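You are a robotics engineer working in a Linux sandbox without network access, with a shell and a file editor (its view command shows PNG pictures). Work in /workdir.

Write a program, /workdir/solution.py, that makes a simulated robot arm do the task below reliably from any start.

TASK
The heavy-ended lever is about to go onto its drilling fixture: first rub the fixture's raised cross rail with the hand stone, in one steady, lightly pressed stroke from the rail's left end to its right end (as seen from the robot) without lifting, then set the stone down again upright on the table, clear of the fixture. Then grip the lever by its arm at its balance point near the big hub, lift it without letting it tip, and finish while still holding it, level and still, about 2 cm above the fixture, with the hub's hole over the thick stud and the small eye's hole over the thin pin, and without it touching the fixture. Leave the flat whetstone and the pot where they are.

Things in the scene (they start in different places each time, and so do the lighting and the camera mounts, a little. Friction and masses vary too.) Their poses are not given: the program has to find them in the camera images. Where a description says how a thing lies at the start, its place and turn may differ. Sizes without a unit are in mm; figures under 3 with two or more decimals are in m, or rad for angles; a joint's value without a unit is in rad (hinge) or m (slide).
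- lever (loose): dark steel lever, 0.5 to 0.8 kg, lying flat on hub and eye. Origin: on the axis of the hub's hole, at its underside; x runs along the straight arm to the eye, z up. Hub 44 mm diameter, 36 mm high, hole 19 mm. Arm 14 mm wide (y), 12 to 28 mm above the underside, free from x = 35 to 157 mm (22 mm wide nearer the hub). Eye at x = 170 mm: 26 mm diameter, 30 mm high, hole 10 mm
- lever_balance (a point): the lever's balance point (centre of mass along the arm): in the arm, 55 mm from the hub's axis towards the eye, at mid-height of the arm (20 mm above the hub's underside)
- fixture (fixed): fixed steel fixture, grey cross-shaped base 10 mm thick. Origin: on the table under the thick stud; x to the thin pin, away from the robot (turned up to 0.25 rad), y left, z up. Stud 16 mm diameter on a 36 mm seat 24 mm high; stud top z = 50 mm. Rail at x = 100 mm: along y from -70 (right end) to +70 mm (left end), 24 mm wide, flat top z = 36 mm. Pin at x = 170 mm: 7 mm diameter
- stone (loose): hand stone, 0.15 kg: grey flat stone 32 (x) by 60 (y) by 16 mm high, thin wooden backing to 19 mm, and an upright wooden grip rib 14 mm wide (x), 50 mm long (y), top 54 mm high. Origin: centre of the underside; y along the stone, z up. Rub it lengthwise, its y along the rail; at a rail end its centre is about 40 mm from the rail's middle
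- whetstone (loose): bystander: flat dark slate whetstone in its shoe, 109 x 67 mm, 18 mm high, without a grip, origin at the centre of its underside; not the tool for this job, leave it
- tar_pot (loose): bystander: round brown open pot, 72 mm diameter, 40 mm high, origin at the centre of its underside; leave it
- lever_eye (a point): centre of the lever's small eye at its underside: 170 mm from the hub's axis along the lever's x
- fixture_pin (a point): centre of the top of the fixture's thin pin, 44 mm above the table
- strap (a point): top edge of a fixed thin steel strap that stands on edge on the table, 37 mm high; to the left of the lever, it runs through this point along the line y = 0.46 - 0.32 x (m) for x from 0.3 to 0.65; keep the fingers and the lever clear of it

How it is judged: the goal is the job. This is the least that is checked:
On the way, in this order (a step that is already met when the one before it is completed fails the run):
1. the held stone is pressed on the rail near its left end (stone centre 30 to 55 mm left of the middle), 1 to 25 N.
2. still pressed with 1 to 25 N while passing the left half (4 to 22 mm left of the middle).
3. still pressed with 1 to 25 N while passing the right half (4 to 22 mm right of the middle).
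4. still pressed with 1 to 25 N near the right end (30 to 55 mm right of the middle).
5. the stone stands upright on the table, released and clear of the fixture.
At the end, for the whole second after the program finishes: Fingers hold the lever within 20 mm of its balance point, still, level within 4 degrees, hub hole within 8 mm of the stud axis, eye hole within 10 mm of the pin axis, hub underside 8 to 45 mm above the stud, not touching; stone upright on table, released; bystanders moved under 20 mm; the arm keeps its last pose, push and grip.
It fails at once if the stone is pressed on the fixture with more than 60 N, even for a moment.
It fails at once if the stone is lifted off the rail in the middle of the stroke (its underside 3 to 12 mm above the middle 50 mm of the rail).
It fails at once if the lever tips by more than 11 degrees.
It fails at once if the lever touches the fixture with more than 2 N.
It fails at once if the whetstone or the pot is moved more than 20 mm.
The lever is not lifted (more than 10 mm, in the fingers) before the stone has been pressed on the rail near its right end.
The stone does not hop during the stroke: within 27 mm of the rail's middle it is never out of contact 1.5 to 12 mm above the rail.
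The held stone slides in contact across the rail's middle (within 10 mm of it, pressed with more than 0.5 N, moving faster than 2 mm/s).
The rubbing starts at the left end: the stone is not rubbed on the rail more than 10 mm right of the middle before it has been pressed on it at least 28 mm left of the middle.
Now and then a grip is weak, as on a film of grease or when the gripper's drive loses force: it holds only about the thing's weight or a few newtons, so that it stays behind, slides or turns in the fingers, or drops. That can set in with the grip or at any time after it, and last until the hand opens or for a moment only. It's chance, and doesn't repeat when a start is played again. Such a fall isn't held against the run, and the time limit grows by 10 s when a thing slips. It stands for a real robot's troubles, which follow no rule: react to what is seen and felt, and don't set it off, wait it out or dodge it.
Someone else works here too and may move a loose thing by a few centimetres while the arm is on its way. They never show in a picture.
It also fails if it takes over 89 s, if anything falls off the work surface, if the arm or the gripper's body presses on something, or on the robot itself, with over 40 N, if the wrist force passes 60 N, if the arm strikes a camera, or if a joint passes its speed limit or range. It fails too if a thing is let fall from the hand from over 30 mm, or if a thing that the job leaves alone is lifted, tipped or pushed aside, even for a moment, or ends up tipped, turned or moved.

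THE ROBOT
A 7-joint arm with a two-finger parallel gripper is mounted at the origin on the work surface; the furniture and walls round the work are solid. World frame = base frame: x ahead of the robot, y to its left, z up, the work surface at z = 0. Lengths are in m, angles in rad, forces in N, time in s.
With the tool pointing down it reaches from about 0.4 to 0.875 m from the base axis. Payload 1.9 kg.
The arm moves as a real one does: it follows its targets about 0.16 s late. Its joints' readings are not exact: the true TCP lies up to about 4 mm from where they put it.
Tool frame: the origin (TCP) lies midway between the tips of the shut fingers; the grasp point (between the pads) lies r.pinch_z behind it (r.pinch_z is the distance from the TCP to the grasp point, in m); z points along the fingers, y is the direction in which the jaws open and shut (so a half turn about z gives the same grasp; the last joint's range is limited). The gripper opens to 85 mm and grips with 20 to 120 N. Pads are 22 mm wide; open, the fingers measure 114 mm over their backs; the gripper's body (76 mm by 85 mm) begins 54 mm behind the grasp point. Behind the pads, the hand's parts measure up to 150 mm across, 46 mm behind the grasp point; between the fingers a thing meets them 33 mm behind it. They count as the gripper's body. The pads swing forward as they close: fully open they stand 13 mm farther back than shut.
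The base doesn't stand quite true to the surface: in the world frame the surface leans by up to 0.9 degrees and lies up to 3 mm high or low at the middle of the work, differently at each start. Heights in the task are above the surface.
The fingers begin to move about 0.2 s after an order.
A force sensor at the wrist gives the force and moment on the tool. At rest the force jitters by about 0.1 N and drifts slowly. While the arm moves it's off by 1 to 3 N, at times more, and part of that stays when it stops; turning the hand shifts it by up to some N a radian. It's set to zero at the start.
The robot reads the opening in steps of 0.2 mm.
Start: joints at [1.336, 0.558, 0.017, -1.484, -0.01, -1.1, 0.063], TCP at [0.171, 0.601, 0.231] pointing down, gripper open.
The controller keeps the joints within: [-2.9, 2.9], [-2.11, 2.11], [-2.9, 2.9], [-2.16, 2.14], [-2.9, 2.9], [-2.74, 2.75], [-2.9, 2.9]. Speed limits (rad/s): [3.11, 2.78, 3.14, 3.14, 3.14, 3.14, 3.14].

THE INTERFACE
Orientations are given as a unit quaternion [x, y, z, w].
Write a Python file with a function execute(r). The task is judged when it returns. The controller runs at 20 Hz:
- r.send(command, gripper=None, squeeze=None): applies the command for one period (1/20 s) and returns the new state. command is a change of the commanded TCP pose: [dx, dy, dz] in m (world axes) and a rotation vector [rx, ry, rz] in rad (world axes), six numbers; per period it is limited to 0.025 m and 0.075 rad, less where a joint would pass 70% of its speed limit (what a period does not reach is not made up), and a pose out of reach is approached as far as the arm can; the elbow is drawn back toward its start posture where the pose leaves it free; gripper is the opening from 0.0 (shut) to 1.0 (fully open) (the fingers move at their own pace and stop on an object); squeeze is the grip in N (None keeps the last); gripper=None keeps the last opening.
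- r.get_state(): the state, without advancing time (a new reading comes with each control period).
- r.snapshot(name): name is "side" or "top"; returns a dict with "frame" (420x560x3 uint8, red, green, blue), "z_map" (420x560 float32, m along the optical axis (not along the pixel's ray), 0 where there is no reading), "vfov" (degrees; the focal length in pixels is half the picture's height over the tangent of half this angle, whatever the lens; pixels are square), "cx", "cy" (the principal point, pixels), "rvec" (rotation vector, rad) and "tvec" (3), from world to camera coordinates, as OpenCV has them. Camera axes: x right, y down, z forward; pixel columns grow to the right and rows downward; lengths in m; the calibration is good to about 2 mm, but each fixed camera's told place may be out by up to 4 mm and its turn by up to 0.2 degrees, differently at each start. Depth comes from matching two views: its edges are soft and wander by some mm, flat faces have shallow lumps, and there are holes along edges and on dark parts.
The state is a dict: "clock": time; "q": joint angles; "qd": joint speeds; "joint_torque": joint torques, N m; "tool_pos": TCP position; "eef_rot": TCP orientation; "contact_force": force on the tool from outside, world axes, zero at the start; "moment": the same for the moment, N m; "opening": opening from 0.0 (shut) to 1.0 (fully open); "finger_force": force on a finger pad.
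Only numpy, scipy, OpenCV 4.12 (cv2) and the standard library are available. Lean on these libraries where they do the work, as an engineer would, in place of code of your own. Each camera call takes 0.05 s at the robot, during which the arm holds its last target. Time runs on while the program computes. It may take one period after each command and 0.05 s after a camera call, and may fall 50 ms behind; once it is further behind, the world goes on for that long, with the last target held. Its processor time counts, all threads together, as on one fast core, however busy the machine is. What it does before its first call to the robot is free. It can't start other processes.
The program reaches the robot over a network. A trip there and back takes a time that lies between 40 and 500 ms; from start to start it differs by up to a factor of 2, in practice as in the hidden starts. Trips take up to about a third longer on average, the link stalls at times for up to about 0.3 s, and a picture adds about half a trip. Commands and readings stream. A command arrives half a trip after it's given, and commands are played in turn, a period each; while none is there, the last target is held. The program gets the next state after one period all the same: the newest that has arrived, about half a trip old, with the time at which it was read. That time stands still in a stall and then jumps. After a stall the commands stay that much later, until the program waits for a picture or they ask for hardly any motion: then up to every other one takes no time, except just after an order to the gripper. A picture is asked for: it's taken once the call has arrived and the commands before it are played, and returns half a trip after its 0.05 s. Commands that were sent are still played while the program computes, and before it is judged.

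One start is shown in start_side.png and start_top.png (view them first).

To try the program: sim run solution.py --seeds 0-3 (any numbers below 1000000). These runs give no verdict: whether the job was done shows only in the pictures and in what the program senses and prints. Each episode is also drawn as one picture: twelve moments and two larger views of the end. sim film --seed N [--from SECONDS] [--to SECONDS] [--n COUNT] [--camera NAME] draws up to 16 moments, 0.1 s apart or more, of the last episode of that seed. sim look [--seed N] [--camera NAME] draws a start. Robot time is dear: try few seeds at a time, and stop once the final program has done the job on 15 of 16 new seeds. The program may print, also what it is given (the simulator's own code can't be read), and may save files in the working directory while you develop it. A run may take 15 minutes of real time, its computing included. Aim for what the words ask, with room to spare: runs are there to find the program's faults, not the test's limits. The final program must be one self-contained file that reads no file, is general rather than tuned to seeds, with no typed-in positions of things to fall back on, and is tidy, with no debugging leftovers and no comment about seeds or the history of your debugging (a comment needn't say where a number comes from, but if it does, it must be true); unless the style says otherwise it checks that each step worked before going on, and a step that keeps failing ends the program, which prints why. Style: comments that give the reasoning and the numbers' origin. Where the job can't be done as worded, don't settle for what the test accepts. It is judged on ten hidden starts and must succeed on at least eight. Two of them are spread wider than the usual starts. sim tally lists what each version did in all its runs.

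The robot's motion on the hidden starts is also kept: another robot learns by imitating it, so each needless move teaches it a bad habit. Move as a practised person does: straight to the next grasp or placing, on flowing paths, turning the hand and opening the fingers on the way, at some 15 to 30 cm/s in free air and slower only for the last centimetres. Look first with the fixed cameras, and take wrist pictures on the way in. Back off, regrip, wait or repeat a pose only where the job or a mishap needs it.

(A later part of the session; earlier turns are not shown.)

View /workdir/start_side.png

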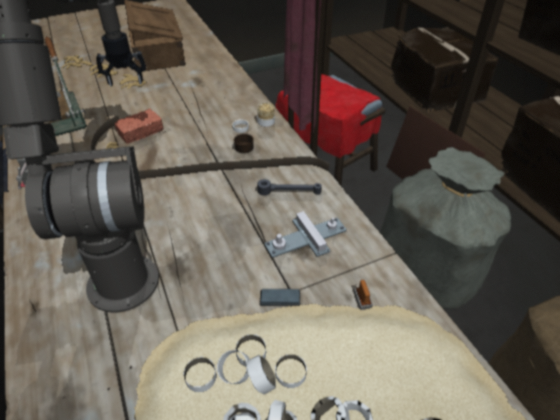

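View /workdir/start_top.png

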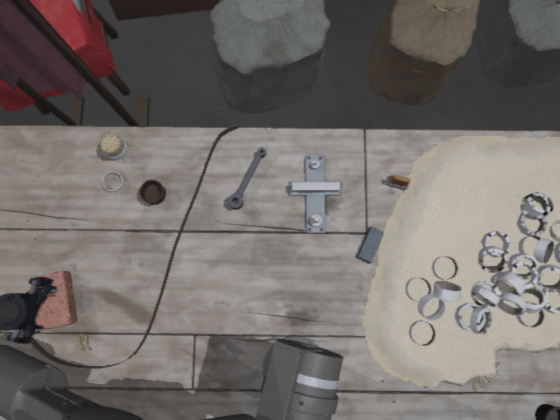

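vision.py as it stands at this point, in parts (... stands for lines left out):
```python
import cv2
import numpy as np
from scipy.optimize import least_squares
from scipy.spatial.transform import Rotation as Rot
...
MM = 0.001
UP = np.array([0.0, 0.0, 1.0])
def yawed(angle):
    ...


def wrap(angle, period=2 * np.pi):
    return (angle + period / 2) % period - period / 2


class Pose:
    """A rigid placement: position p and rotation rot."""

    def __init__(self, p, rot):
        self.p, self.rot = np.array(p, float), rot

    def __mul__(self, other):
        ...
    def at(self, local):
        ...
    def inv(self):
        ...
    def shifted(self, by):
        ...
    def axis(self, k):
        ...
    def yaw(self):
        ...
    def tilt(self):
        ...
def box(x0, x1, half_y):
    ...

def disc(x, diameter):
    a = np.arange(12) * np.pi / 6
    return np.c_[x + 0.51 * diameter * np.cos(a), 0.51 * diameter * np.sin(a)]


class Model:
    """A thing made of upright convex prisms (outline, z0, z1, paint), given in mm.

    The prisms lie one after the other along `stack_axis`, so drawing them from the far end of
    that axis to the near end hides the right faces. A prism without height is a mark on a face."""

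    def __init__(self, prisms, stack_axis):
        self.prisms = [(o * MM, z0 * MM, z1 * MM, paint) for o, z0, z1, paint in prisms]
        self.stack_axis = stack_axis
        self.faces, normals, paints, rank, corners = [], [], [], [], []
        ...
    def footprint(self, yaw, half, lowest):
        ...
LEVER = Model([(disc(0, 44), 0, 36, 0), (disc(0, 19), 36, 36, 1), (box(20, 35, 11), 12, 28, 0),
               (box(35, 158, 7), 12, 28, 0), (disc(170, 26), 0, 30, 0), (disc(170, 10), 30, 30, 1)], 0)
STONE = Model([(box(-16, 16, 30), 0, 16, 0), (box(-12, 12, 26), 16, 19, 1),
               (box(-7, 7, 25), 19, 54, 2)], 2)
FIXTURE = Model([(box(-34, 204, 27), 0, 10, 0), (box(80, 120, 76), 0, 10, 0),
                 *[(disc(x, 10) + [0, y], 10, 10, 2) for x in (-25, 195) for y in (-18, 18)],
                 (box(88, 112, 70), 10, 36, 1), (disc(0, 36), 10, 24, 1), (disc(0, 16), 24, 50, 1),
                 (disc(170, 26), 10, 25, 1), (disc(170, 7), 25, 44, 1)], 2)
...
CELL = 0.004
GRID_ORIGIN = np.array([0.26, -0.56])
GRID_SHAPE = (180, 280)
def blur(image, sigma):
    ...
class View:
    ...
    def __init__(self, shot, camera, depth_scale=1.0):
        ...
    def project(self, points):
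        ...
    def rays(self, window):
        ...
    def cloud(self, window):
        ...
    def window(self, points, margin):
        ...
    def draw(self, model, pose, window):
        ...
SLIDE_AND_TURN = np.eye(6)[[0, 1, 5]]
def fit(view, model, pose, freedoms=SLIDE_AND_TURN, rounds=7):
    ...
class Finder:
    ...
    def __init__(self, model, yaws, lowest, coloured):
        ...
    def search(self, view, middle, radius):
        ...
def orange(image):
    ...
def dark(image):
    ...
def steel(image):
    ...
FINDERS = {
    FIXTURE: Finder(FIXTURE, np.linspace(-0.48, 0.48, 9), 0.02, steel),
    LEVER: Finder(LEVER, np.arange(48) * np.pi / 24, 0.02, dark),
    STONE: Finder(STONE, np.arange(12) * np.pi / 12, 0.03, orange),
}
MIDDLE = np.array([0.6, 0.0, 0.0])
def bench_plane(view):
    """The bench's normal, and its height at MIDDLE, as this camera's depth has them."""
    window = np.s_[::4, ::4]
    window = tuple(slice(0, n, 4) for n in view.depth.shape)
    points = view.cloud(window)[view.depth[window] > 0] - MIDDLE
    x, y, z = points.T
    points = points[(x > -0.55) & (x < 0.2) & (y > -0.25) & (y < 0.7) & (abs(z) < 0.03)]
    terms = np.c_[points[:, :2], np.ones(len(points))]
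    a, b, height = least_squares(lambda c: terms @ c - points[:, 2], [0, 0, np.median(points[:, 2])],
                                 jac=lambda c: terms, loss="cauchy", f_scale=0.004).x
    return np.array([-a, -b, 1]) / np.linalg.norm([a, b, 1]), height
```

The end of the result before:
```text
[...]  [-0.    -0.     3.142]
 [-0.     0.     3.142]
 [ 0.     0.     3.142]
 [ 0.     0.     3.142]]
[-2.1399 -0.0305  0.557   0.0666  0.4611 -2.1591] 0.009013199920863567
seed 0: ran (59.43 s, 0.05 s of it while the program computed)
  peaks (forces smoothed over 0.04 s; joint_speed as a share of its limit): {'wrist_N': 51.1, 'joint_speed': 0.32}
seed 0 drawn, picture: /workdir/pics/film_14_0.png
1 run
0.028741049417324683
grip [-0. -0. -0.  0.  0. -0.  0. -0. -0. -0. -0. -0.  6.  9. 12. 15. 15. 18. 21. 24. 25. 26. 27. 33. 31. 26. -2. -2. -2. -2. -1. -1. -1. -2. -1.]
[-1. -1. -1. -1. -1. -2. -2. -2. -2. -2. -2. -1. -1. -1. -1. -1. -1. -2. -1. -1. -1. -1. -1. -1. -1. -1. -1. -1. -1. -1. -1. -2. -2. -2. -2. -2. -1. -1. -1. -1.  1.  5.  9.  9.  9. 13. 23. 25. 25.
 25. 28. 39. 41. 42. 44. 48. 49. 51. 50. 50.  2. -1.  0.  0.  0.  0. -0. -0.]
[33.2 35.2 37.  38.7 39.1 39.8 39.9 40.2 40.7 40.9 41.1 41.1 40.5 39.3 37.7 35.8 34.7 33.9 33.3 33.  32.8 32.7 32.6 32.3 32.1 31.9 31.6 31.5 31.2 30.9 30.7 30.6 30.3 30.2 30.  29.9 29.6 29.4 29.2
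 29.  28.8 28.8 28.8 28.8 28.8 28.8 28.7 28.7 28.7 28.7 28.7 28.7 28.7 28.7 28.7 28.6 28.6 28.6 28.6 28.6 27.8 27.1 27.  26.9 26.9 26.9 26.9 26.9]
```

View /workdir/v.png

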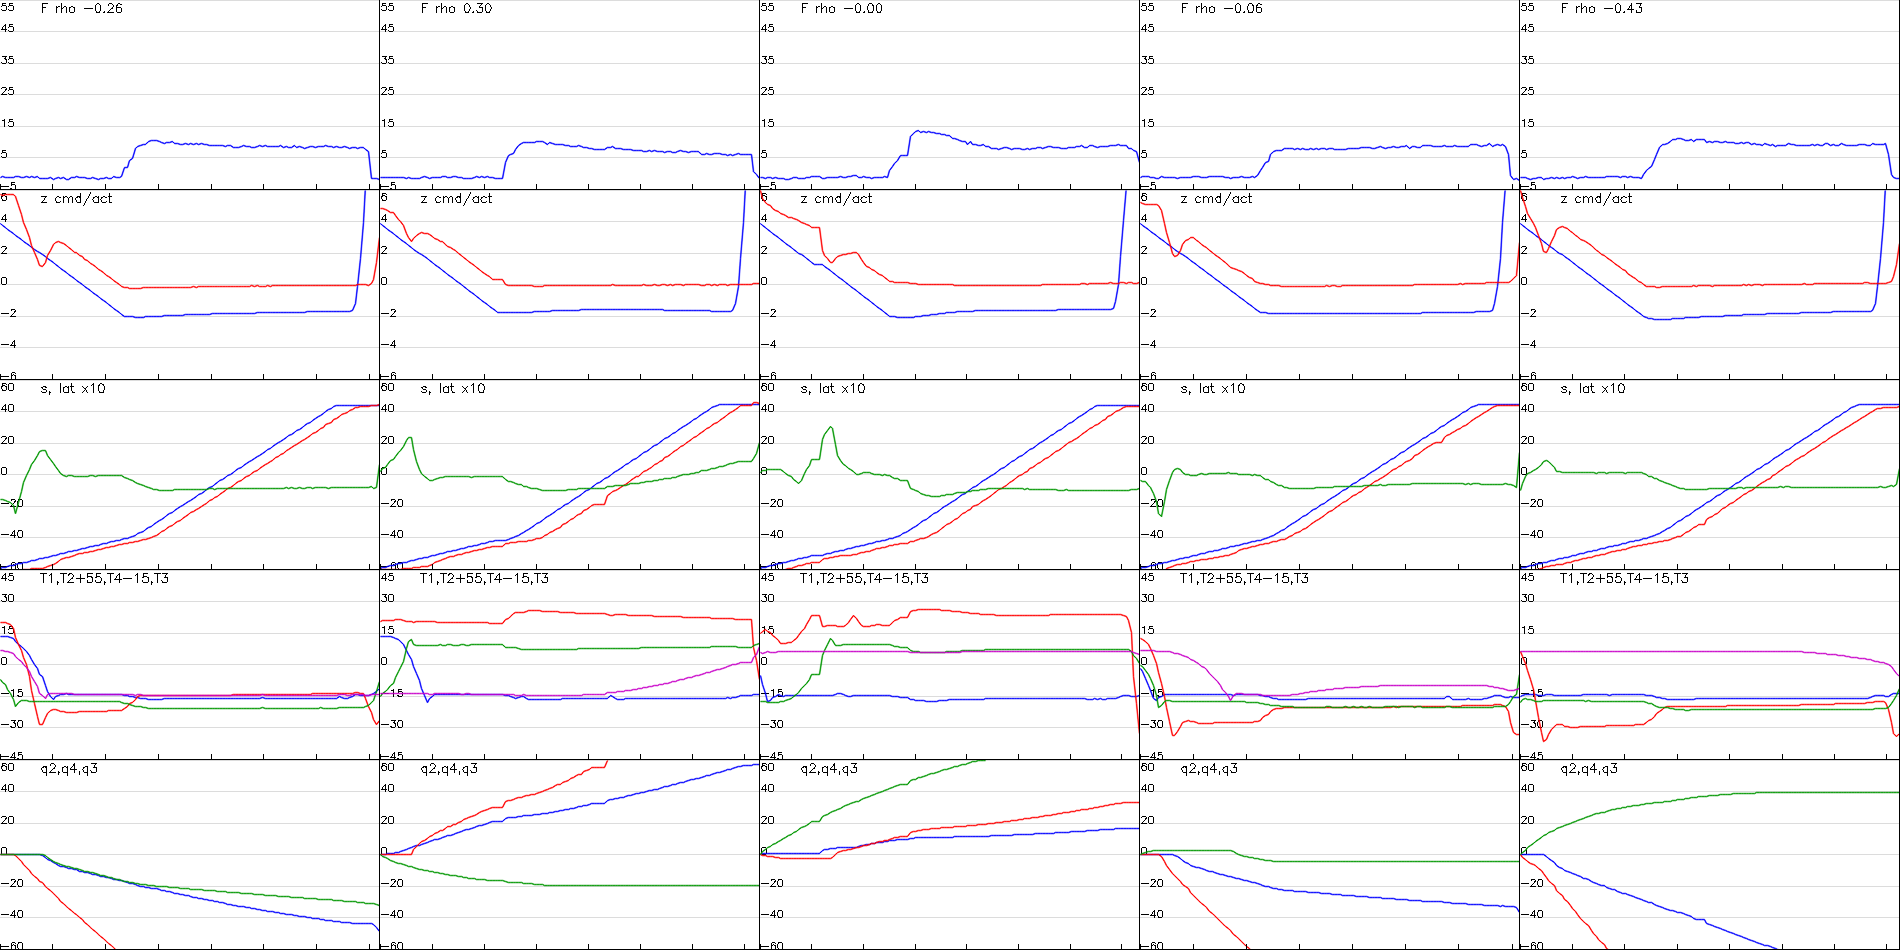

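```bash
cd /workdir; cat > solution.py <<'E'
"""Rub the fixture's rail with the hand stone, park the stone, then hold the lever over the fixture.

Everything is planned in the bench frame: the world frame, leaned so that the work surface is
z = 0. Things are found roughly by depth and then exactly by matching a drawing of them to the
colour picture. Once the arm is over the work it hides it from the top camera, so later looks use
the side camera.
"""
import cv2
import numpy as np
from scipy import ndimage
from scipy.optimize import least_squares
from scipy.spatial.transform import Rotation as Rot

cv2.setNumThreads(1)

MM = 0.001
UP = np.array([0.0, 0.0, 1.0])
FLAT = np.array([1.0, 1.0, 0.0])
# The middle of the area that is searched, and its half width: about all that the arm reaches ahead.
MIDDLE = np.array([0.6, 0.0, 0.0])
WORK_RADIUS = 0.42


class Mishap(Exception):
    """A step did not work."""


# ---------------------------------------------------------------- geometry

def yawed(angle):
    return Rot.from_rotvec(UP * angle)


def wrap(angle, period=2 * np.pi):
    return (angle + period / 2) % period - period / 2


def unit(vector):
    return vector / np.linalg.norm(vector)


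class Pose:
    """A rigid placement: position p and rotation rot."""

    def __init__(self, p, rot=Rot.identity()):
        self.p, self.rot = np.array(p, float), rot
        self.matrix = rot.as_matrix()

    def __mul__(self, other):
        return Pose(self.at(other.p), self.rot * other.rot)

    def at(self, local):
        return np.asarray(local) @ self.matrix.T + self.p

    def inv(self):
        return Pose(-self.p @ self.matrix, self.rot.inv())

    def shifted(self, by):
        return Pose(self.p + by, self.rot)

    def axis(self, k):
        return self.matrix[:, k]

    @property
    def yaw(self):
        return np.arctan2(self.matrix[1, 0], self.matrix[0, 0])

    @property
    def tilt(self):
        return np.arccos(np.clip(self.matrix[2, 2], -1, 1))


def box(x0, x1, half_y):
    return np.array([[x0, -half_y], [x1, -half_y], [x1, half_y], [x0, half_y]], float)


def disc(x, diameter):
    """A twelve-sided outline with the circle's area."""
    a = np.arange(12) * np.pi / 6
    return np.c_[x + 0.512 * diameter * np.cos(a), 0.512 * diameter * np.sin(a)]


class Model:
    """A thing made of upright convex prisms (outline, z0, z1, paint), given in mm.

    The prisms lie one after the other along `stack_axis`, so drawing them from the far end of
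    that axis to the near end hides the right faces. A prism without height is a mark on a face."""

    def __init__(self, name, prisms, stack_axis):
        self.name, self.stack_axis = name, stack_axis
        self.prisms = [(outline * MM, z0 * MM, z1 * MM, paint) for outline, z0, z1, paint in prisms]
        self.faces, normals, paints, rank, corners = [], [], [], [], []
        for outline, z0, z1, paint in self.prisms:
            n, first = len(outline), len(corners)
            corners += [[*q, z] for z in (z0, z1) for q in outline]
            faces = [(np.arange(n) + n, UP)]
            if z1 > z0:
                faces.append((np.arange(n), -UP))
                for i in range(n):
                    j = (i + 1) % n
                    outward = unit(np.cross([*(outline[j] - outline[i]), 0], UP))
                    faces.append((np.array([i, j, j + n, i + n]), outward))
            for index, normal in faces:
                self.faces.append(index + first)
                normals.append(normal)
                paints.append(paint)
                rank.append([*outline.mean(0), z0][stack_axis])
        self.corners, self.normals, self.rank = np.array(corners), np.array(normals), np.array(rank)
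        self.anchors = self.corners[[face[0] for face in self.faces]]
        self.centre = (self.corners.min(0) + self.corners.max(0)) / 2
        # The light is unknown, so a face's colour is a fitted linear function of its normal, one
        # function per paint. Row 0 stands for the background, column 0 for the coverage.
        self.shades = np.zeros((len(self.faces) + 1, 1 + 4 * (max(paints) + 1)), np.float32)
        self.shades[1:, 0] = 1
        for row, normal, paint in zip(self.shades[1:], normals, paints):
            row[1 + 4 * paint:5 + 4 * paint] = [1, *normal]


# Sizes are the task's. Those it leaves out (the stone's backing; the fixture's base, bolt heads
# and pin seat) were measured in the cameras' pictures.
LEVER = Model("lever", [
    (disc(0, 44), 0, 36, 0), (disc(0, 19), 36, 36, 1), (box(20, 35, 11), 12, 28, 0),
    (box(35, 158, 7), 12, 28, 0), (disc(170, 26), 0, 30, 0), (disc(170, 10), 30, 30, 1)], 0)
STONE = Model("stone", [
    (box(-16, 16, 30), 0, 16, 0), (box(-12, 12, 26), 16, 19, 1), (box(-7, 7, 25), 19, 54, 2)], 2)
FIXTURE = Model("fixture", [
    (box(-34, 204, 27), 0, 10, 0), (box(80, 120, 76), 0, 10, 0),
    *[(disc(x, 10) + [0, y], 10, 10, 2) for x in (-25, 195) for y in (-18, 18)],
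    (box(88, 112, 70), 10, 36, 1), (disc(0, 36), 10, 24, 1), (disc(0, 16), 24, 50, 1),
    (disc(170, 26), 10, 25, 1), (disc(170, 7), 25, 44, 1)], 2)
RAIL_MIDDLE = np.array([100, 0, 36]) * MM
STUD_TOP = 50 * MM


# ---------------------------------------------------------------- vision

CELL = 4 * MM  # of the maps; a pixel covers about 3 mm of the bench
# Motions that a fit may use, as rows of (shift, turn).
SLIDE = np.eye(6)[[0, 1]]
SLIDE_AND_TURN = np.eye(6)[[0, 1, 5]]
ANY_MOTION = np.eye(6)


def blur(image, sigma):
    return cv2.GaussianBlur(image, (0, 0), sigma)


class View:
    """One picture, and the pose of its camera."""

    def __init__(self, shot, camera, depth_scale=1.0):
        self.image = shot["frame"].astype(np.float32)
        self.depth = shot["z_map"] * np.float32(depth_scale)
        self.focal = self.depth.shape[0] / 2 / np.tan(np.radians(shot["vfov"]) / 2)
        self.principal = np.array([shot["cx"], shot["cy"]])
        self.camera = camera
        self.hidden = np.zeros(self.depth.shape, bool)

    def project(self, points):
        local = (points - self.camera.p) @ self.camera.matrix
        return local[..., :2] / local[..., 2:] * self.focal + self.principal

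    def rays(self, window):
        v, u = np.mgrid[window]
        local = np.dstack([(u - self.principal[0]) / self.focal, (v - self.principal[1]) / self.focal,
                           np.ones(u.shape)])
        return (local.reshape(-1, 3) @ self.camera.matrix.T).reshape(local.shape)

    def window(self, points, margin):
        """The part of the picture that holds these points."""
        uv = self.project(points)
        size = np.array(self.depth.shape[::-1])
        low = np.clip(np.floor(uv.min(0)).astype(int) - margin, 0, size - 8)
        high = np.clip(np.ceil(uv.max(0)).astype(int) + margin, low + 8, size)
        return np.s_[low[1]:high[1], low[0]:high[0]]

    def cloud(self, window):
        """The window's points that have a depth, and their colours."""
        points = self.camera.p + self.rays(window) * self.depth[window][..., None]
        good = (self.depth[window] > 0) & ~self.hidden[window]
        return points[good], self.image[window][good]

    def hide(self, solids):
        """Leave out the pixels that these convex solids cover."""
        mask = np.uint8(self.hidden)
        for corners in solids:
            cv2.fillConvexPoly(mask, cv2.convexHull(np.int32(np.round(self.project(corners)))), 1)
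        self.hidden = mask > 0

    def draw(self, model, pose, window):
        """Per pixel of the window: the model's coverage and shades, and the point seen on it."""
        fine = 3
        top, left = window[0].start, window[1].start
        uv = (self.project(pose.at(model.corners)) - [left, top] + 0.5) * fine - 0.5
        uv = np.int32(np.round(uv * 16))
        eye = pose.inv().at(self.camera.p)
        reach = np.einsum("ij,ij->i", model.anchors - eye, model.normals)
        labels = np.zeros(np.array(self.hidden[window].shape) * fine, np.uint8)
        for k in np.argsort(-abs(model.rank - eye[model.stack_axis]), kind="stable"):
            if reach[k] < 0:
                cv2.fillConvexPoly(labels, uv[model.faces[k]], int(k) + 1, shift=4)
        layers = sum(model.shades.take(labels[i::fine, j::fine], axis=0) for i, j in np.ndindex(fine, fine))
        # The faces' depth is spread a little past the outline, as their colour is.
        rays, face = self.rays(window), labels[1::fine, 1::fine].astype(int) - 1
        slant = (rays * (model.normals @ pose.matrix.T)[face]).sum(-1)
        middle = (pose.at(model.centre) - self.camera.p) @ self.camera.axis(2)
        relief = np.float32(np.clip(reach[face] / np.minimum(slant, -1e-3) - middle, -0.12, 0.12))
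        drawn = np.float32(face >= 0)
        depth = middle + blur(relief * drawn, 1) / (blur(drawn, 1) + 1e-6)
        # A blur of 0.8 pixels matches the cameras' pictures best.
        return blur(layers / fine ** 2, 0.8), self.camera.p + rays * depth[..., None]

    def compare(self, model, pose, freedoms):
        """The drawing's weighted colour errors, their slopes along `freedoms`, and the share of
        the picture's local contrast that the drawing explains. None if the thing is hidden."""
        window = self.window(pose.at(model.corners), 6)
        layers, points = self.draw(model, pose, window)
        cover, shades = layers[..., :1], layers[..., 1:]
        image, seen = self.image[window], ~self.hidden[window]
        if (cover[seen] > 0.5).sum() < 25:
            return None
        # What lies behind the thing is continued inward from around it, which follows shadows too.
        around = np.float32((cover[..., 0] < 0.03) & seen)
        spread = np.dstack([image * around[..., None], around])
        spread = blur(spread, 1.5) + 0.02 * blur(spread, 5)
        behind = spread[..., :3] / (spread[..., 3:] + 1e-9)
        used = (cover[..., 0] > 0.01) & seen
        target, basis = (image - behind * (1 - cover))[used], shades[used]
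        weight = np.ones((len(target), 1), np.float32)
        for _ in range(2):
            colours = np.linalg.solve(basis.T @ (basis * weight) + 0.02 * np.eye(basis.shape[1]),
                                      basis.T @ (target * weight))
            error = target - basis @ colours
            square = (error ** 2).mean(1, keepdims=True)
            weight = 1 / (1 + square / (4 * np.median(square) + 4))
        quality = 1 - square.mean() / (((image - behind)[used] ** 2).mean() + 1)
        paint = (shades.reshape(-1, len(colours)) @ np.float32(colours)).reshape(image.shape)
        du, dv = [(np.gradient(paint, axis=k) - behind * np.gradient(cover, axis=k))[used] for k in (1, 0)]
        points = points[used]
        motion = freedoms[:, None, :3] + np.cross(freedoms[:, None, 3:], points - pose.at(model.centre))
        flow = (self.project(points + 1e-4 * motion) - self.project(points)) / 1e-4
        slopes = -(flow[..., :1] * du + flow[..., 1:] * dv) * np.sqrt(weight)
        return (error * np.sqrt(weight)).ravel(), slopes.reshape(len(freedoms), -1).T, quality


def fit(views, model, pose, freedoms=SLIDE_AND_TURN, rounds=12):
    """Move the model until its drawing matches the pictures (Gauss-Newton). Returns the pose and
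    the quality of the match, from 0 to 1."""
    for _ in range(rounds):
        results = [result for view in views if (result := view.compare(model, pose, freedoms))]
        if not results:
            return pose, 0.0
        errors, slopes, qualities = zip(*results)
        # The robust weights make the plain step fall short, so it is stretched.
        step = 1.3 * np.linalg.lstsq(np.vstack(slopes), np.concatenate(errors), rcond=None)[0] @ freedoms
        step /= max(1, np.linalg.norm(step[:3]) / (5 * MM), np.linalg.norm(step[3:]) / 0.2)
        centre, turn = pose.at(model.centre), Rot.from_rotvec(step[3:])
        pose = Pose(centre + step[:3] + turn.apply(pose.p - centre), turn * pose.rot)
        if np.linalg.norm(step[:3]) < 0.15 * MM and np.linalg.norm(step[3:]) < 0.003:
            break
    return pose, np.mean(qualities)


class Grid:
    """A square map of the bench."""

    def __init__(self, middle, radius):
        half = int(radius / CELL)
        self.low, self.size = np.asarray(middle[:2]) - half * CELL, 2 * half + 1

    def cells(self, points):
        return (points[..., :2] - self.low) / CELL

    def cloud(self, view):
        corners = [[*(self.low + self.size * CELL * np.array(k)), z] for k in np.ndindex(2, 2) for z in (0, 0.06)]
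        return view.cloud(view.window(np.array(corners), 0))

    def total(self, points, values=None):
        """Per cell, the number of points or the sum of their values."""
        extent = [[-0.5, self.size - 0.5]] * 2
        return np.float32(np.histogram2d(*self.cells(points).T, self.size, extent, weights=values)[0])

    def footprint(self, model, pose, lowest=0.0):
        """How much of each cell lies under the parts that are higher than `lowest`."""
        fine = np.zeros((4 * self.size,) * 2, np.uint8)
        for outline, _, z1, _ in model.prisms:
            if z1 > lowest:
                cells = (self.cells(pose.at(np.c_[outline, np.zeros(len(outline))])) + 0.5) * 4 - 0.5
                cv2.fillConvexPoly(fine, np.int32(cells[:, ::-1] * 16), 255, shift=4)
        return cv2.resize(fine, (self.size,) * 2, interpolation=cv2.INTER_AREA) / np.float32(255)


class Finder:
    """Rough search: the model's outline is matched against a map of raised points of its colour."""

    def __init__(self, model, yaws, lowest, coloured):
        self.lowest, self.coloured = lowest, coloured
        self.reach = np.linalg.norm((model.corners - model.centre) * FLAT, axis=1).max() + 4 * CELL
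        grid = Grid([0, 0], self.reach)
        self.templates = []
        for yaw in yaws:
            pose = Pose(-yawed(yaw).apply(model.centre * FLAT), yawed(yaw))
            inside = grid.footprint(model, pose, lowest)
            ring = cv2.dilate(inside, np.ones((7, 7))) - cv2.dilate(inside, np.ones((3, 3)))
            self.templates.append((pose.shifted([*-grid.low, 0]), inside / inside.sum() - ring / ring.sum()))

    def search(self, view, middle, radius):
        """The best upright pose with its centre within `radius` of `middle`, and its score."""
        grid = Grid(middle, radius + self.reach)
        points, colours = grid.cloud(view)
        x, y, z = points.T
        # The strap is dark and raised like the lever, and nothing that is wanted lies beyond it.
        keep = self.coloured(colours) & (z > 0.6 * self.lowest) & (z < 0.1) & (y < 0.46 - 0.32 * x - 0.015)
        evidence = np.minimum(blur(grid.total(points[keep]), 0.6), 1)
        found = []
        for pose, template in self.templates:
            _, score, _, (col, row) = cv2.minMaxLoc(cv2.matchTemplate(evidence, template, cv2.TM_CCORR))
            found.append((pose.shifted([*(grid.low + np.array([row, col]) * CELL), 0]), score))
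        return max(found, key=lambda f: f[1])


def orange(colours):
    red, green, blue = colours.T
    return (red > 1.22 * green) & (red > 1.6 * blue)


def dark(colours):
    grey = colours.mean(1)
    return (grey < 0.85 * np.percentile(grey, 70)) & (colours[:, 0] < 1.2 * colours[:, 2] + 5)


def steel(colours):
    return (colours[:, 0] < 1.15 * colours[:, 2]) & (colours.mean(1) > 70)


FINDERS = {
    FIXTURE: Finder(FIXTURE, np.linspace(-0.48, 0.48, 9), 20 * MM, steel),
    LEVER: Finder(LEVER, np.arange(48) * np.pi / 24, 20 * MM, dark),
    STONE: Finder(STONE, np.arange(12) * np.pi / 12, 30 * MM, orange),
}
# The least quality of a fit that is believed.
GOOD_FIT = {FIXTURE: 0.5, LEVER: 0.75, STONE: 0.75}


def bench_plane(view):
    """The bench's normal, and its height at MIDDLE, as this camera's depth has them."""
    points = view.cloud(tuple(slice(0, n, 4) for n in view.depth.shape))[0] - MIDDLE
    x, y, z = points.T
    # This patch is mostly bare wood: it stops short of the sand heap and the bench's far edge.
    points = points[(x > -0.55) & (x < 0.2) & (y > -0.25) & (y < 0.7) & (abs(z) < 0.03)]
    terms = np.c_[points[:, :2], np.ones(len(points))]
    a, b, height = least_squares(lambda c: terms @ c - points[:, 2], [0, 0, np.median(points[:, 2])],
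                                 jac=lambda c: terms, loss="cauchy", f_scale=4 * MM).x
    return unit(np.array([-a, -b, 1])), height


def leaning(normal):
    """The frame of a bench that has this normal and passes through MIDDLE."""
    lean = Rot.align_vectors([normal], [UP])[0]
    return Pose(MIDDLE - lean.apply(MIDDLE), lean)


class Eyes:
    """The two cameras, brought to agree with each other on the bench and on the fixture."""

    def __init__(self, r):
        self.r = r
        shots = {name: r.snapshot(name) for name in ("top", "side")}
        self.mounts, normals, fixtures = {}, [], []
        for name, shot in shots.items():
            told = Pose(shot["tvec"], Rot.from_rotvec(shot["rvec"])).inv()
            normal, height = bench_plane(View(shot, told))
            normals.append(normal)
            camera = leaning(normal).inv() * told
            # Depth can be out by 10 mm, the bench only by 3 mm: so the depth is scaled to the bench.
            self.mounts[name] = camera, camera.p[2] / (camera.p[2] - height)
            view = View(shot, *self.mounts[name])
            pose, quality = fit([view], FIXTURE, FINDERS[FIXTURE].search(view, MIDDLE, WORK_RADIUS)[0], rounds=16)
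            if quality < GOOD_FIT[FIXTURE]:
                raise Mishap(f"the {name} camera does not find the fixture")
            fixtures.append(pose)
        self.bench = leaning(unit(np.mean(normals, 0)))
        self.fixture = Pose(np.mean([f.p for f in fixtures], 0), yawed(np.mean([f.yaw for f in fixtures])))
        if max(np.linalg.norm(f.p - self.fixture.p) for f in fixtures) > 12 * MM:
            raise Mishap("the cameras disagree about the fixture")
        for name, seen in zip(shots, fixtures):
            camera, scale = self.mounts[name]
            self.mounts[name] = camera.shifted(self.fixture.at(FIXTURE.centre) - seen.at(FIXTURE.centre)), scale
        self.first = [View(shot, *self.mounts[name]) for name, shot in shots.items()]

    def look(self, name):
        return View(self.r.snapshot(name), *self.mounts[name])


def locate(views, model, middle=MIDDLE, radius=WORK_RADIUS):
    """The pose of a thing that stands upright on the bench, or None."""
    for view in views:
        rough, score = FINDERS[model].search(view, middle, radius)
        if score > 0.25:
            pose, quality = fit(views, model, rough)
            if quality > GOOD_FIT[model]:
                return pose
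    return None


def parking_place(views, fixture, origin):
    """A bare place for the stone, near the rail's right end and turned as on the rail."""
    rail_end = fixture.at(RAIL_MIDDLE - [0, 0.044, 0])
    grid = Grid(rail_end, 0.28)
    taken = np.zeros((grid.size,) * 2, bool)
    for view in views:
        points = grid.cloud(view)[0]
        points = points[abs(points[:, 2]) < 0.06]
        count = blur(grid.total(points), 1.5)
        # Half the whetstone's height is well above the depth's lumps.
        taken |= blur(grid.total(points, points[:, 2]), 1.5) > 9 * MM * count + 1e-4
        if view is views[0]:
            taken |= count < 0.6  # beyond the bench's edge
    taken &= cv2.dilate(grid.footprint(STONE, origin), np.ones((7, 7))) == 0
    taken |= cv2.dilate(grid.footprint(FIXTURE, fixture), np.ones((7, 7))) > 0
    room = ndimage.distance_transform_edt(~taken) * CELL
    x, y = np.mgrid[-0.04:0.24:CELL, -0.26:-0.06:CELL]
    places = fixture.at(np.c_[x.ravel(), y.ravel(), np.zeros(x.size)])
    rim = fixture.rot.apply([[a * 0.016, b * 0.03, 0] for a in (-1, 1) for b in (-1, 0, 1)])
    gaps = ndimage.map_coordinates(room, grid.cells(places[:, None] + rim).T, order=1).min(0)
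    # Every mm short of 40 mm of room counts as much as 8 mm of way.
    best = np.argmin(np.linalg.norm(places - rail_end, axis=1) + 8 * np.maximum(40 * MM - gaps, 0))
    return Pose(places[best], fixture.rot) if gaps[best] > 15 * MM else origin


# ---------------------------------------------------------------- motion

PERIOD = 0.05
FULL_OPENING = 85 * MM
POINTING_DOWN = Rot.from_rotvec([np.pi, 0, 0])
TRAVEL_SPEED, LIFT_SPEED, TURN_SPEED = 0.27, 0.16, 1.2
NEAREST_REACH = 0.44


class Leg:
    """Progress from 0 to 1 along a distance: a steady speed between two smooth ramps."""

    def __init__(self, distance, speed):
        plain = abs(distance) / speed
        self.ramp = min(0.5, 0.15 + 0.35 * np.sqrt(plain))
        self.cruise = max(plain, self.ramp)
        self.duration = self.cruise + self.ramp

    def __call__(self, t):
        def ramped(u):
            early = np.clip(u, 0, self.ramp)
            return early / 2 - self.ramp / (2 * np.pi) * np.sin(np.pi * early / self.ramp) + max(u - self.ramp, 0)
        return (ramped(t) - ramped(t - self.cruise)) / self.cruise


def path(start, goal, over=None):
    """Poses, a period apart. With `over`, the path rises to that height, crosses, and comes down,
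    the three parts overlapping so that it never stops."""
    top_start = start.p[2] if over is None else max(over, start.p[2])
    top_goal = goal.p[2] if over is None else max(over, goal.p[2])
    rise, fall = top_start - start.p[2], goal.p[2] - top_goal
    across = goal.p - start.p - UP * (rise + fall)
    turn = (goal.rot * start.rot.inv()).as_rotvec()
    up, down = Leg(rise, LIFT_SPEED), Leg(fall, LIFT_SPEED)
    main = Leg(max(np.linalg.norm(across) / TRAVEL_SPEED, np.linalg.norm(turn) / TURN_SPEED), 1)
    main_start = 0.55 * up.duration * (rise > 2 * MM)
    down_start = main_start + main.duration - 0.45 * down.duration
    end = max(main_start + main.duration, (down_start + down.duration) * (fall < -0.1 * MM))
    # A line that passes too near the base is bowed outward.
    halfway = (start.p + across / 2) * FLAT
    least = min(NEAREST_REACH, *(np.linalg.norm(pose.p * FLAT) for pose in (start, goal)))
    bow = unit(halfway) * max(least - np.linalg.norm(halfway), 0)
    for t in np.arange(1, np.ceil(end / PERIOD) + 1) * PERIOD:
        u = main(t - main_start)
        p = start.p + u * across + 4 * u * (1 - u) * bow + UP * (rise * up(t) + fall * down(t - down_start))
        yield Pose(p, Rot.from_rotvec(u * turn) * start.rot)


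class Arm:
    """Commands and readings in the bench frame.

    `offset` is what must be added to the joints' idea of the tool's place to get the cameras'."""

    def __init__(self, r, bench):
        self.r, self.bench = r, bench
        self.offset, self.offset_spread = np.zeros(3), np.diag(FLAT) * (5 * MM) ** 2
        self.clock = -1.0
        self.read(r.get_state())
        self.sent = self.reading

    def read(self, state):
        self.fresh = state["clock"] > self.clock  # not so while the link stalls
        self.clock = state["clock"]
        self.reading = self.bench.inv() * Pose(state["tool_pos"], Rot.from_quat(state["eef_rot"]))
        self.push = state["contact_force"][2]
        self.gap = state["opening"] * FULL_OPENING
        self.finger_force = state["finger_force"]

    @property
    def tool(self):
        return self.reading.shifted(self.offset)

    @property
    def target(self):
        return self.sent.shifted(self.offset)

    def step(self, target=None, gap=None, squeeze=None):
        to = self.sent if target is None else target.shifted(-self.offset)
        change = self.bench.rot.apply([to.p - self.sent.p, (to.rot * self.sent.rot.inv()).as_rotvec()])
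        self.sent = to
        self.read(self.r.send(change.ravel(), gripper=None if gap is None else gap / FULL_OPENING, squeeze=squeeze))

    def wait(self, seconds, **hand):
        for _ in range(round(seconds / PERIOD)):
            self.step(**hand)

    def learn_offset(self, direction, error):
        """Kalman update from one measurement, good to about 1.5 mm, of the offset's error."""
        gain = self.offset_spread @ direction / (direction @ self.offset_spread @ direction + (1.5 * MM) ** 2)
        self.offset = self.offset + gain * error
        self.offset_spread = self.offset_spread - np.outer(gain, direction @ self.offset_spread)

    def solids(self, eye, holding):
        """Generous boxes round the hand's parts. Of the fingers on a held thing, only one that is
        in front of it as seen from `eye` counts."""
        def block(half_x, y0, y1, near, far):
            return self.tool.at([[x * MM, y * MM, -z * MM] for x in (-half_x, half_x)
                                 for y in (y0, y1) for z in (near, far)])
        parts = [block(48, -50, 50, 70, 330)]
        facing = unit((eye - self.tool.p) * FLAT) @ self.tool.axis(1)
        inner = self.gap / 2 / MM
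        for side in (-1, 1):
            if not holding or side * facing > 0.4:
                parts += [block(17, side * inner, side * (inner + 18), -3, 50),
                          block(23, side * inner, side * 70, 42, 95)]
        return parts


# ---------------------------------------------------------------- the job

# The tool's pose on each thing, jaws across the 14 mm rib or arm. The tips stay 9 mm above the
# stone's backing, and 8 mm above the bench at the lever's balance point.
GRASPS = {STONE: Pose([0, 0, 28 * MM], yawed(np.pi / 2) * POINTING_DOWN),
          LEVER: Pose([55 * MM, 0, 8 * MM], POINTING_DOWN)}
GRIPPED_WIDTH = 14 * MM
# 16 mm of room on each side of the rib or arm, and still narrow enough to pass the strap.
OPEN_GAP = 46 * MM
# Closing drives the pads forward and so presses the thing on the bench, with about 0.4 of the
# squeeze. So the fingers close gently and squeeze fully only with the lift.
CLOSING_SQUEEZE = 25
SQUEEZE = {STONE: 50, LEVER: 100}
# The stone's underside clears the stud by 12 mm. The lever travels at its last height.
CARRY_HEIGHT = {STONE: STUD_TOP + 12 * MM, LEVER: STUD_TOP + 21 * MM}
# Height of the empty finger tips on the way: above the fixture and the stone.
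PASS_HEIGHT = 80 * MM

RUB_FORCE, RUB_SPEED, RUB_END = 9.0, 24 * MM, 44 * MM
SINK_SPEED = 2.5 * MM
WRIST_LENGTH = 0.38  # from the TCP to the wrist's centre, roughly
ATTEMPTS = 5


class Job:
    def __init__(self, r):
        self.eyes = Eyes(r)
        self.fixture = self.eyes.fixture
        self.arm = Arm(r, self.eyes.bench)
        self.poses = {model: locate(self.eyes.first, model) for model in (STONE, LEVER)}
        for model, pose in self.poses.items():
            if pose is None:
                raise Mishap(f"the {model.name} is not to be seen")
        self.origin = self.poses[STONE]
        self.views = self.eyes.first
        self.held = None
        self.rubbed = self.parked = False

    def run(self):
        if not self.parked:
            self.take(STONE)
            if not self.rubbed:
                self.rub()
            self.put_down(parking_place(self.views, self.fixture, self.origin))
            self.parked = True
        self.take(LEVER)
        self.present()

    # -- looking and moving

    def look(self):
        """A side picture without the hand. Asking for it also lets the queued commands finish."""
        view = self.eyes.look("side")
        self.arm.read(self.eyes.r.get_state())
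        view.hide(self.arm.solids(view.camera.p, self.held is not None))
        return view

    def in_hand(self):
        """The held thing's pose in the tool frame."""
        reading, seen = self.at_grip
        return reading.shifted(self.arm.offset).inv() * seen

    def check_grip(self):
        if self.held and self.arm.gap < GRIPPED_WIDTH / 2:
            raise Mishap(f"the {self.held.name} has left the fingers")

    def move(self, goal, over=None, **hand):
        for pose in path(self.arm.target, goal, over):
            self.arm.step(pose, **hand)
            self.check_grip()

    def carry(self, place):
        """Bring the held thing to `place`, lifting it over the fixture on the way."""
        goal = place * self.in_hand().inv()
        self.move(goal, CARRY_HEIGHT[self.held] + goal.p[2] - place.p[2], squeeze=SQUEEZE[self.held])

    # -- picking up and putting down

    def grasp_on(self, model):
        """The tool's pose for the thing. The stone is the same after a half turn: it is taken in
        the way that needs the least turning, from here to the rail and on to the lever."""
        if model is STONE:
            def turning(pose):
                yaw = (pose * GRASPS[STONE]).yaw
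                on_rail = yaw + wrap(self.fixture.yaw + np.pi / 2 - yaw, np.pi)
                return np.abs(np.diff([self.arm.target.yaw, yaw, on_rail, self.poses[LEVER].yaw])).sum()
            self.poses[STONE] = min(self.poses[STONE], self.poses[STONE] * Pose([0, 0, 0], yawed(np.pi)), key=turning)
        return self.poses[model] * GRASPS[model]

    def take(self, model):
        arm = self.arm
        # Someone may move the thing meanwhile, so it is looked at again from just above it.
        grasp = self.grasp_on(model)
        hover = PASS_HEIGHT + self.poses[model].p[2]
        self.move(grasp.shifted(UP * (hover - grasp.p[2])), hover, gap=OPEN_GAP)
        view = self.look()
        self.refind(view, model)
        grasp = self.grasp_on(model)
        if np.linalg.norm((grasp.p - arm.target.p) * FLAT) > 8 * MM:
            self.move(grasp, hover)
        else:
            self.move(grasp.shifted(0 * UP), hover)
        self.close_on(model)

    def refind(self, view, model):
        last = self.poses[model]
        pose = locate([view], model, last.at(model.centre), 0.08)
        if pose is None:
            raise Mishap(f"the {model.name} is not where it was")
        print("refind", model.name, np.round((pose.at(model.centre) - last.at(model.centre)) / MM, 1), round(wrap(pose.yaw - last.yaw, np.pi), 3))
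        # Unless it has moved, the pose from both cameras is the better one.
        if np.linalg.norm(pose.at(model.centre) - last.at(model.centre)) > 4 * MM or abs(wrap(pose.yaw - last.yaw, np.pi)) > 0.1:
            self.poses[model] = pose

    def close_on(self, model):
        arm, start = self.arm, self.arm.target
        # The fingers meet the thing 0.45 s after the order. By then the hand has begun to rise, so
        # that the stiff arm does not lean on it.
        for k in range(10):
            arm.step(start.shifted(UP * 0.25 * MM * k), gap=0.0, squeeze=CLOSING_SQUEEZE)
        self.held = model
        height = None
        for _ in range(30):
            if arm.finger_force > 0.3 * CLOSING_SQUEEZE:
                height = arm.reading.p[2]
                break
            arm.step()
        view = self.look()
        if height is None or abs(arm.gap - GRIPPED_WIDTH) > 4 * MM:
            raise Mishap(f"the fingers closed to {arm.gap / MM:.0f} mm, not on the {model.name}")
        # The jaws have centred the thing and turned it with them. So where it is now seen to lie
        # across them shows how the joints' readings are out.
        reading = Pose([*arm.reading.p[:2], height], arm.reading.rot)
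        expected = Pose([*arm.tool.p[:2], start.p[2]], start.rot) * GRASPS[model].inv()
        seen, quality = fit([view], model, expected, SLIDE)
        print("grip", model.name, np.round(start.rot.inv().apply(seen.p - expected.p) / MM, 1), round(quality, 2), round(height / MM, 1))
        if quality > GOOD_FIT[model]:
            arm.learn_offset(start.axis(1), (seen.p - expected.p) @ start.axis(1))
        else:
            seen = expected
        self.at_grip = reading, seen

    def put_down(self, place):
        arm, model = self.arm, self.held
        in_hand = self.in_hand()
        if model is STONE:
            place = Pose(place.p, yawed(place.yaw + np.pi * round(((arm.target * in_hand).yaw - place.yaw) / np.pi)))
        self.carry(place.shifted(UP * 3 * MM))
        start, zero = arm.target, arm.push
        depth = 0.0
        while arm.push - zero < 2.5:
            if depth > 15 * MM:
                raise Mishap(f"the {model.name} does not meet the bench")
            depth += 3 * MM * PERIOD * arm.fresh
            arm.step(start.shifted(-UP * depth))
            self.check_grip()
        print("down", round(depth / MM, 1))
        self.held, self.poses[model] = None, place
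        arm.step(arm.target.shifted(UP * 1.5 * MM), gap=OPEN_GAP)
        arm.wait(0.25)

    # -- the stroke

    def rub(self):
        arm = self.arm
        turns = round(((arm.target * self.in_hand()).yaw - self.fixture.yaw) / np.pi)
        middle = self.fixture * Pose(RAIL_MIDDLE, yawed(np.pi * turns))
        right = -self.fixture.axis(1)
        tangent = unit(np.cross(UP, middle.p))

        def outward(s):
            return right @ unit((middle.p + right * s) * FLAT)

        sign = 1 if outward(0) > -0.03 else -1

        def roll_rate(s, speed, needed):
            return -sign * max(0, needed - sign * outward(s) * speed) / WRIST_LENGTH

        def pose(s, z, roll):
            return Pose(middle.p + right * s + UP * z, Rot.from_rotvec(tangent * roll) * middle.rot) * self.in_hand().inv()

        landing_reach = 5 * MM if sign > 0 else 10 * MM
        creep, s, z = 6 * MM, -59 * MM, 4.5 * MM
        hover = CARRY_HEIGHT[STONE] - RAIL_MIDDLE[2]
        roll = -roll_rate(s, creep, landing_reach) * (z / SINK_SPEED + 1.3)
        roll -= np.mean([roll_rate(u, RUB_SPEED, 2.5 * MM) for u in np.linspace(-RUB_END, RUB_END, 9)]) * RUB_END / RUB_SPEED
        self.carry(pose(s, hover, roll) * self.in_hand())
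        arm.wait(0.15)
        view = self.look()
        self.views = [self.eyes.first[0], view]
        expected = arm.tool * self.in_hand()
        seen, quality = fit([view], STONE, expected, SLIDE)
        print("rail", np.round(self.fixture.rot.inv().apply(seen.p - expected.p) / MM, 1), round(quality, 2), "rho", round(outward(0), 2), "roll", round(roll, 3))
        if quality > GOOD_FIT[STONE]:
            arm.learn_offset(arm.tool.axis(1), (seen.p - expected.p) @ arm.tool.axis(1))
        zero = arm.push
        shift = arm.target.p - pose(s, hover, roll).p
        leg = Leg(hover - z, 0.07)
        for t in np.arange(1, leg.duration / PERIOD + 1) * PERIOD:
            s += creep * PERIOD
            roll += roll_rate(s, creep, landing_reach) * PERIOD
            arm.step(pose(s, hover + (z - hover) * leg(t), roll).shifted(shift * (1 - leg(t))))
        while arm.push - zero < 2.5:
            if z < -8 * MM:
                raise Mishap("the stone does not meet the rail")
            if arm.fresh:
                s = min(s + creep * PERIOD, -38 * MM)
                z -= SINK_SPEED * PERIOD
                roll += roll_rate(s, creep, landing_reach) * PERIOD
            arm.step(pose(s, z, roll))
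            self.check_grip()
        print("landed", round(s / MM, 1), round(z / MM, 1), round(roll, 3))
        speed, forces = creep, []
        while s < RUB_END:
            speed = min(speed + 0.04 * PERIOD, RUB_SPEED, np.sqrt(0.12 * (RUB_END - s)) + 2 * MM)
            s += speed * PERIOD
            roll += roll_rate(s, speed, 2.5 * MM) * PERIOD
            if arm.fresh:
                forces.append(arm.push - zero)
                z += (forces[-1] - RUB_FORCE) * 0.08 * MM * PERIOD
            arm.step(pose(s, z, roll))
            self.check_grip()
        print("stroke", np.round([min(forces), max(forces), np.mean(forces)], 1), round(z / MM, 1), round(roll, 3))
        self.rubbed = True

    # -- the lever

    def present(self):
        arm = self.arm
        place = self.fixture.shifted(UP * CARRY_HEIGHT[LEVER])
        zero = arm.push
        self.carry(place)
        arm.wait(0.3)
        view = self.look()
        expected = arm.tool * self.in_hand()
        seen, quality = fit([view], LEVER, expected, np.vstack([SLIDE, [0, 0, 0, *expected.axis(1)]]))
        print("final", np.round(self.fixture.inv().at(seen.p) / MM, 1), "exp", np.round(self.fixture.inv().at(expected.p) / MM, 1), round(np.degrees(seen.tilt), 2), round(quality, 2), "offset", np.round(arm.offset / MM, 1))


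def execute(r):
    try:
        Job(r).run()
    except Mishap as mishap:
        print("Stopped:", mishap)
E
cat > devtail.py <<'E'

import pickle as _p, time as _t
class _Rec:
    def __init__(s,r): s.r=r; s.log=[]; s.pics=[]; s.pinch_z=r.pinch_z
    def get_state(s): return s.r.get_state()
    def send(s,c,gripper=None,squeeze=None):
        st=s.r.send(c,gripper=gripper,squeeze=squeeze); s.log.append((np.array(c),gripper,squeeze,st)); return st
    def snapshot(s,n):
        x=s.r.snapshot(n); s.pics.append((n,len(s.log),x,s.r.get_state())); return x
_ex=execute
def execute(r):
    rec=_Rec(r); s0=r.get_state()
    try: _ex(rec)
    finally:
        name='r%d'%(_t.time()*1000%1e9); print(name,'end %.1f'%r.get_state()['clock'])
        _p.dump(dict(log=rec.log,pics=rec.pics,s0=s0),open('/workdir/data/%s.pkl'%name,'wb'))
E
cat > dev.sh <<'E'
cat solution.py devtail.py > dev.py; sim run dev.py --seeds $1
E
sh dev.sh 1-3
```

```text
seed 1: ran (28.38 s, 0.16 s of it while the program computed)
  peaks (forces smoothed over 0.04 s; joint_speed as a share of its limit): {'wrist_N': 26.74, 'joint_speed': 0.41}
  printed:
    refind stone [-0.3 -1.5  0. ] -0.038
    grip stone [ 0.6 -3.9 -0. ] 0.88 28.3
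    rail [ 2.8 -0.9  0. ] 0.95 rho 0.26 roll 0.033
    landed -40.1 -1.6 0.0
    stroke [ 4.6 28.  13.4] -0.3 0.0
    down 5.1
    refind lever [-2.3 -1.9  0. ] -0.039
    grip lever [-1.   8.5 -0. ] 0.94 8.4
    final [ 3.4  4.1 71.8] exp [ 1.   0.3 72.9] 1.06 0.94 offset [-2.6 -1.5  0. ]
    r215767770 end 27.0
seed 2: ran (26.78 s, 0.28 s of it while the program computed)
  peaks (forces smoothed over 0.04 s; joint_speed as a share of its limit): {'wrist_N': 27.15, 'joint_speed': 0.38}; upsets: ['stone was moved 19 mm at 4.0 s']
  printed:
    refind stone [ 10.9 -18.8  -0. ] -0.216
    grip stone [-0.2  7.4  0. ] 0.93 26.7
    rail [3.5 5.7 0. ] 0.95 rho -0.08 roll -0.077
    landed -42.5 -0.6 -0.012
    stroke [ 4.  18.4  9.7] -0.4 -0.002
    down 3.6
    refind lever [0.4 1.7 0. ] -0.003
    grip lever [ 1.1 -6.  -0. ] 0.9 9.1
    final [ 5.3  6.  71.8] exp [ 1.7 -1.4 72.7] 0.92 0.97 offset [ 2.8 -5.   0. ]
    r215770292 end 25.4
seed 3: ran (28.12 s, 0.25 s of it while the program computed)
  peaks (forces smoothed over 0.04 s; joint_speed as a share of its limit): {'wrist_N': 40.91, 'joint_speed': 0.41}; upsets: ['stone was moved 25 mm at 4.2 s']
  printed:
    refind stone [-15.3  19.3   0. ] -0.557
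    grip stone [ 0.1 -4.2 -0. ] 0.96 27.0
    rail [ 1.2 -0.9  0. ] 0.9 rho 0.3 roll 0.031
    landed -44.9 0.4 0.008
    stroke [ 4.5 40.9 17.4] 2.9 0.008
    down 4.0
    refind lever [-1.6 -0.6 -0. ] -0.032
    grip lever [-1.1  4.1  0. ] 0.95 7.7
    final [ 1.1  2.  69.9] exp [ 0.   0.7 71.4] 1.08 0.83 offset [-3.5 -2.8  0. ]
    r215766586 end 26.7
seed 1 drawn, picture: /workdir/pics/film_17_1.png
seed 2 drawn, picture: /workdir/pics/film_17_2.png
seed 3 drawn, picture: /workdir/pics/film_17_3.png
3 run
```

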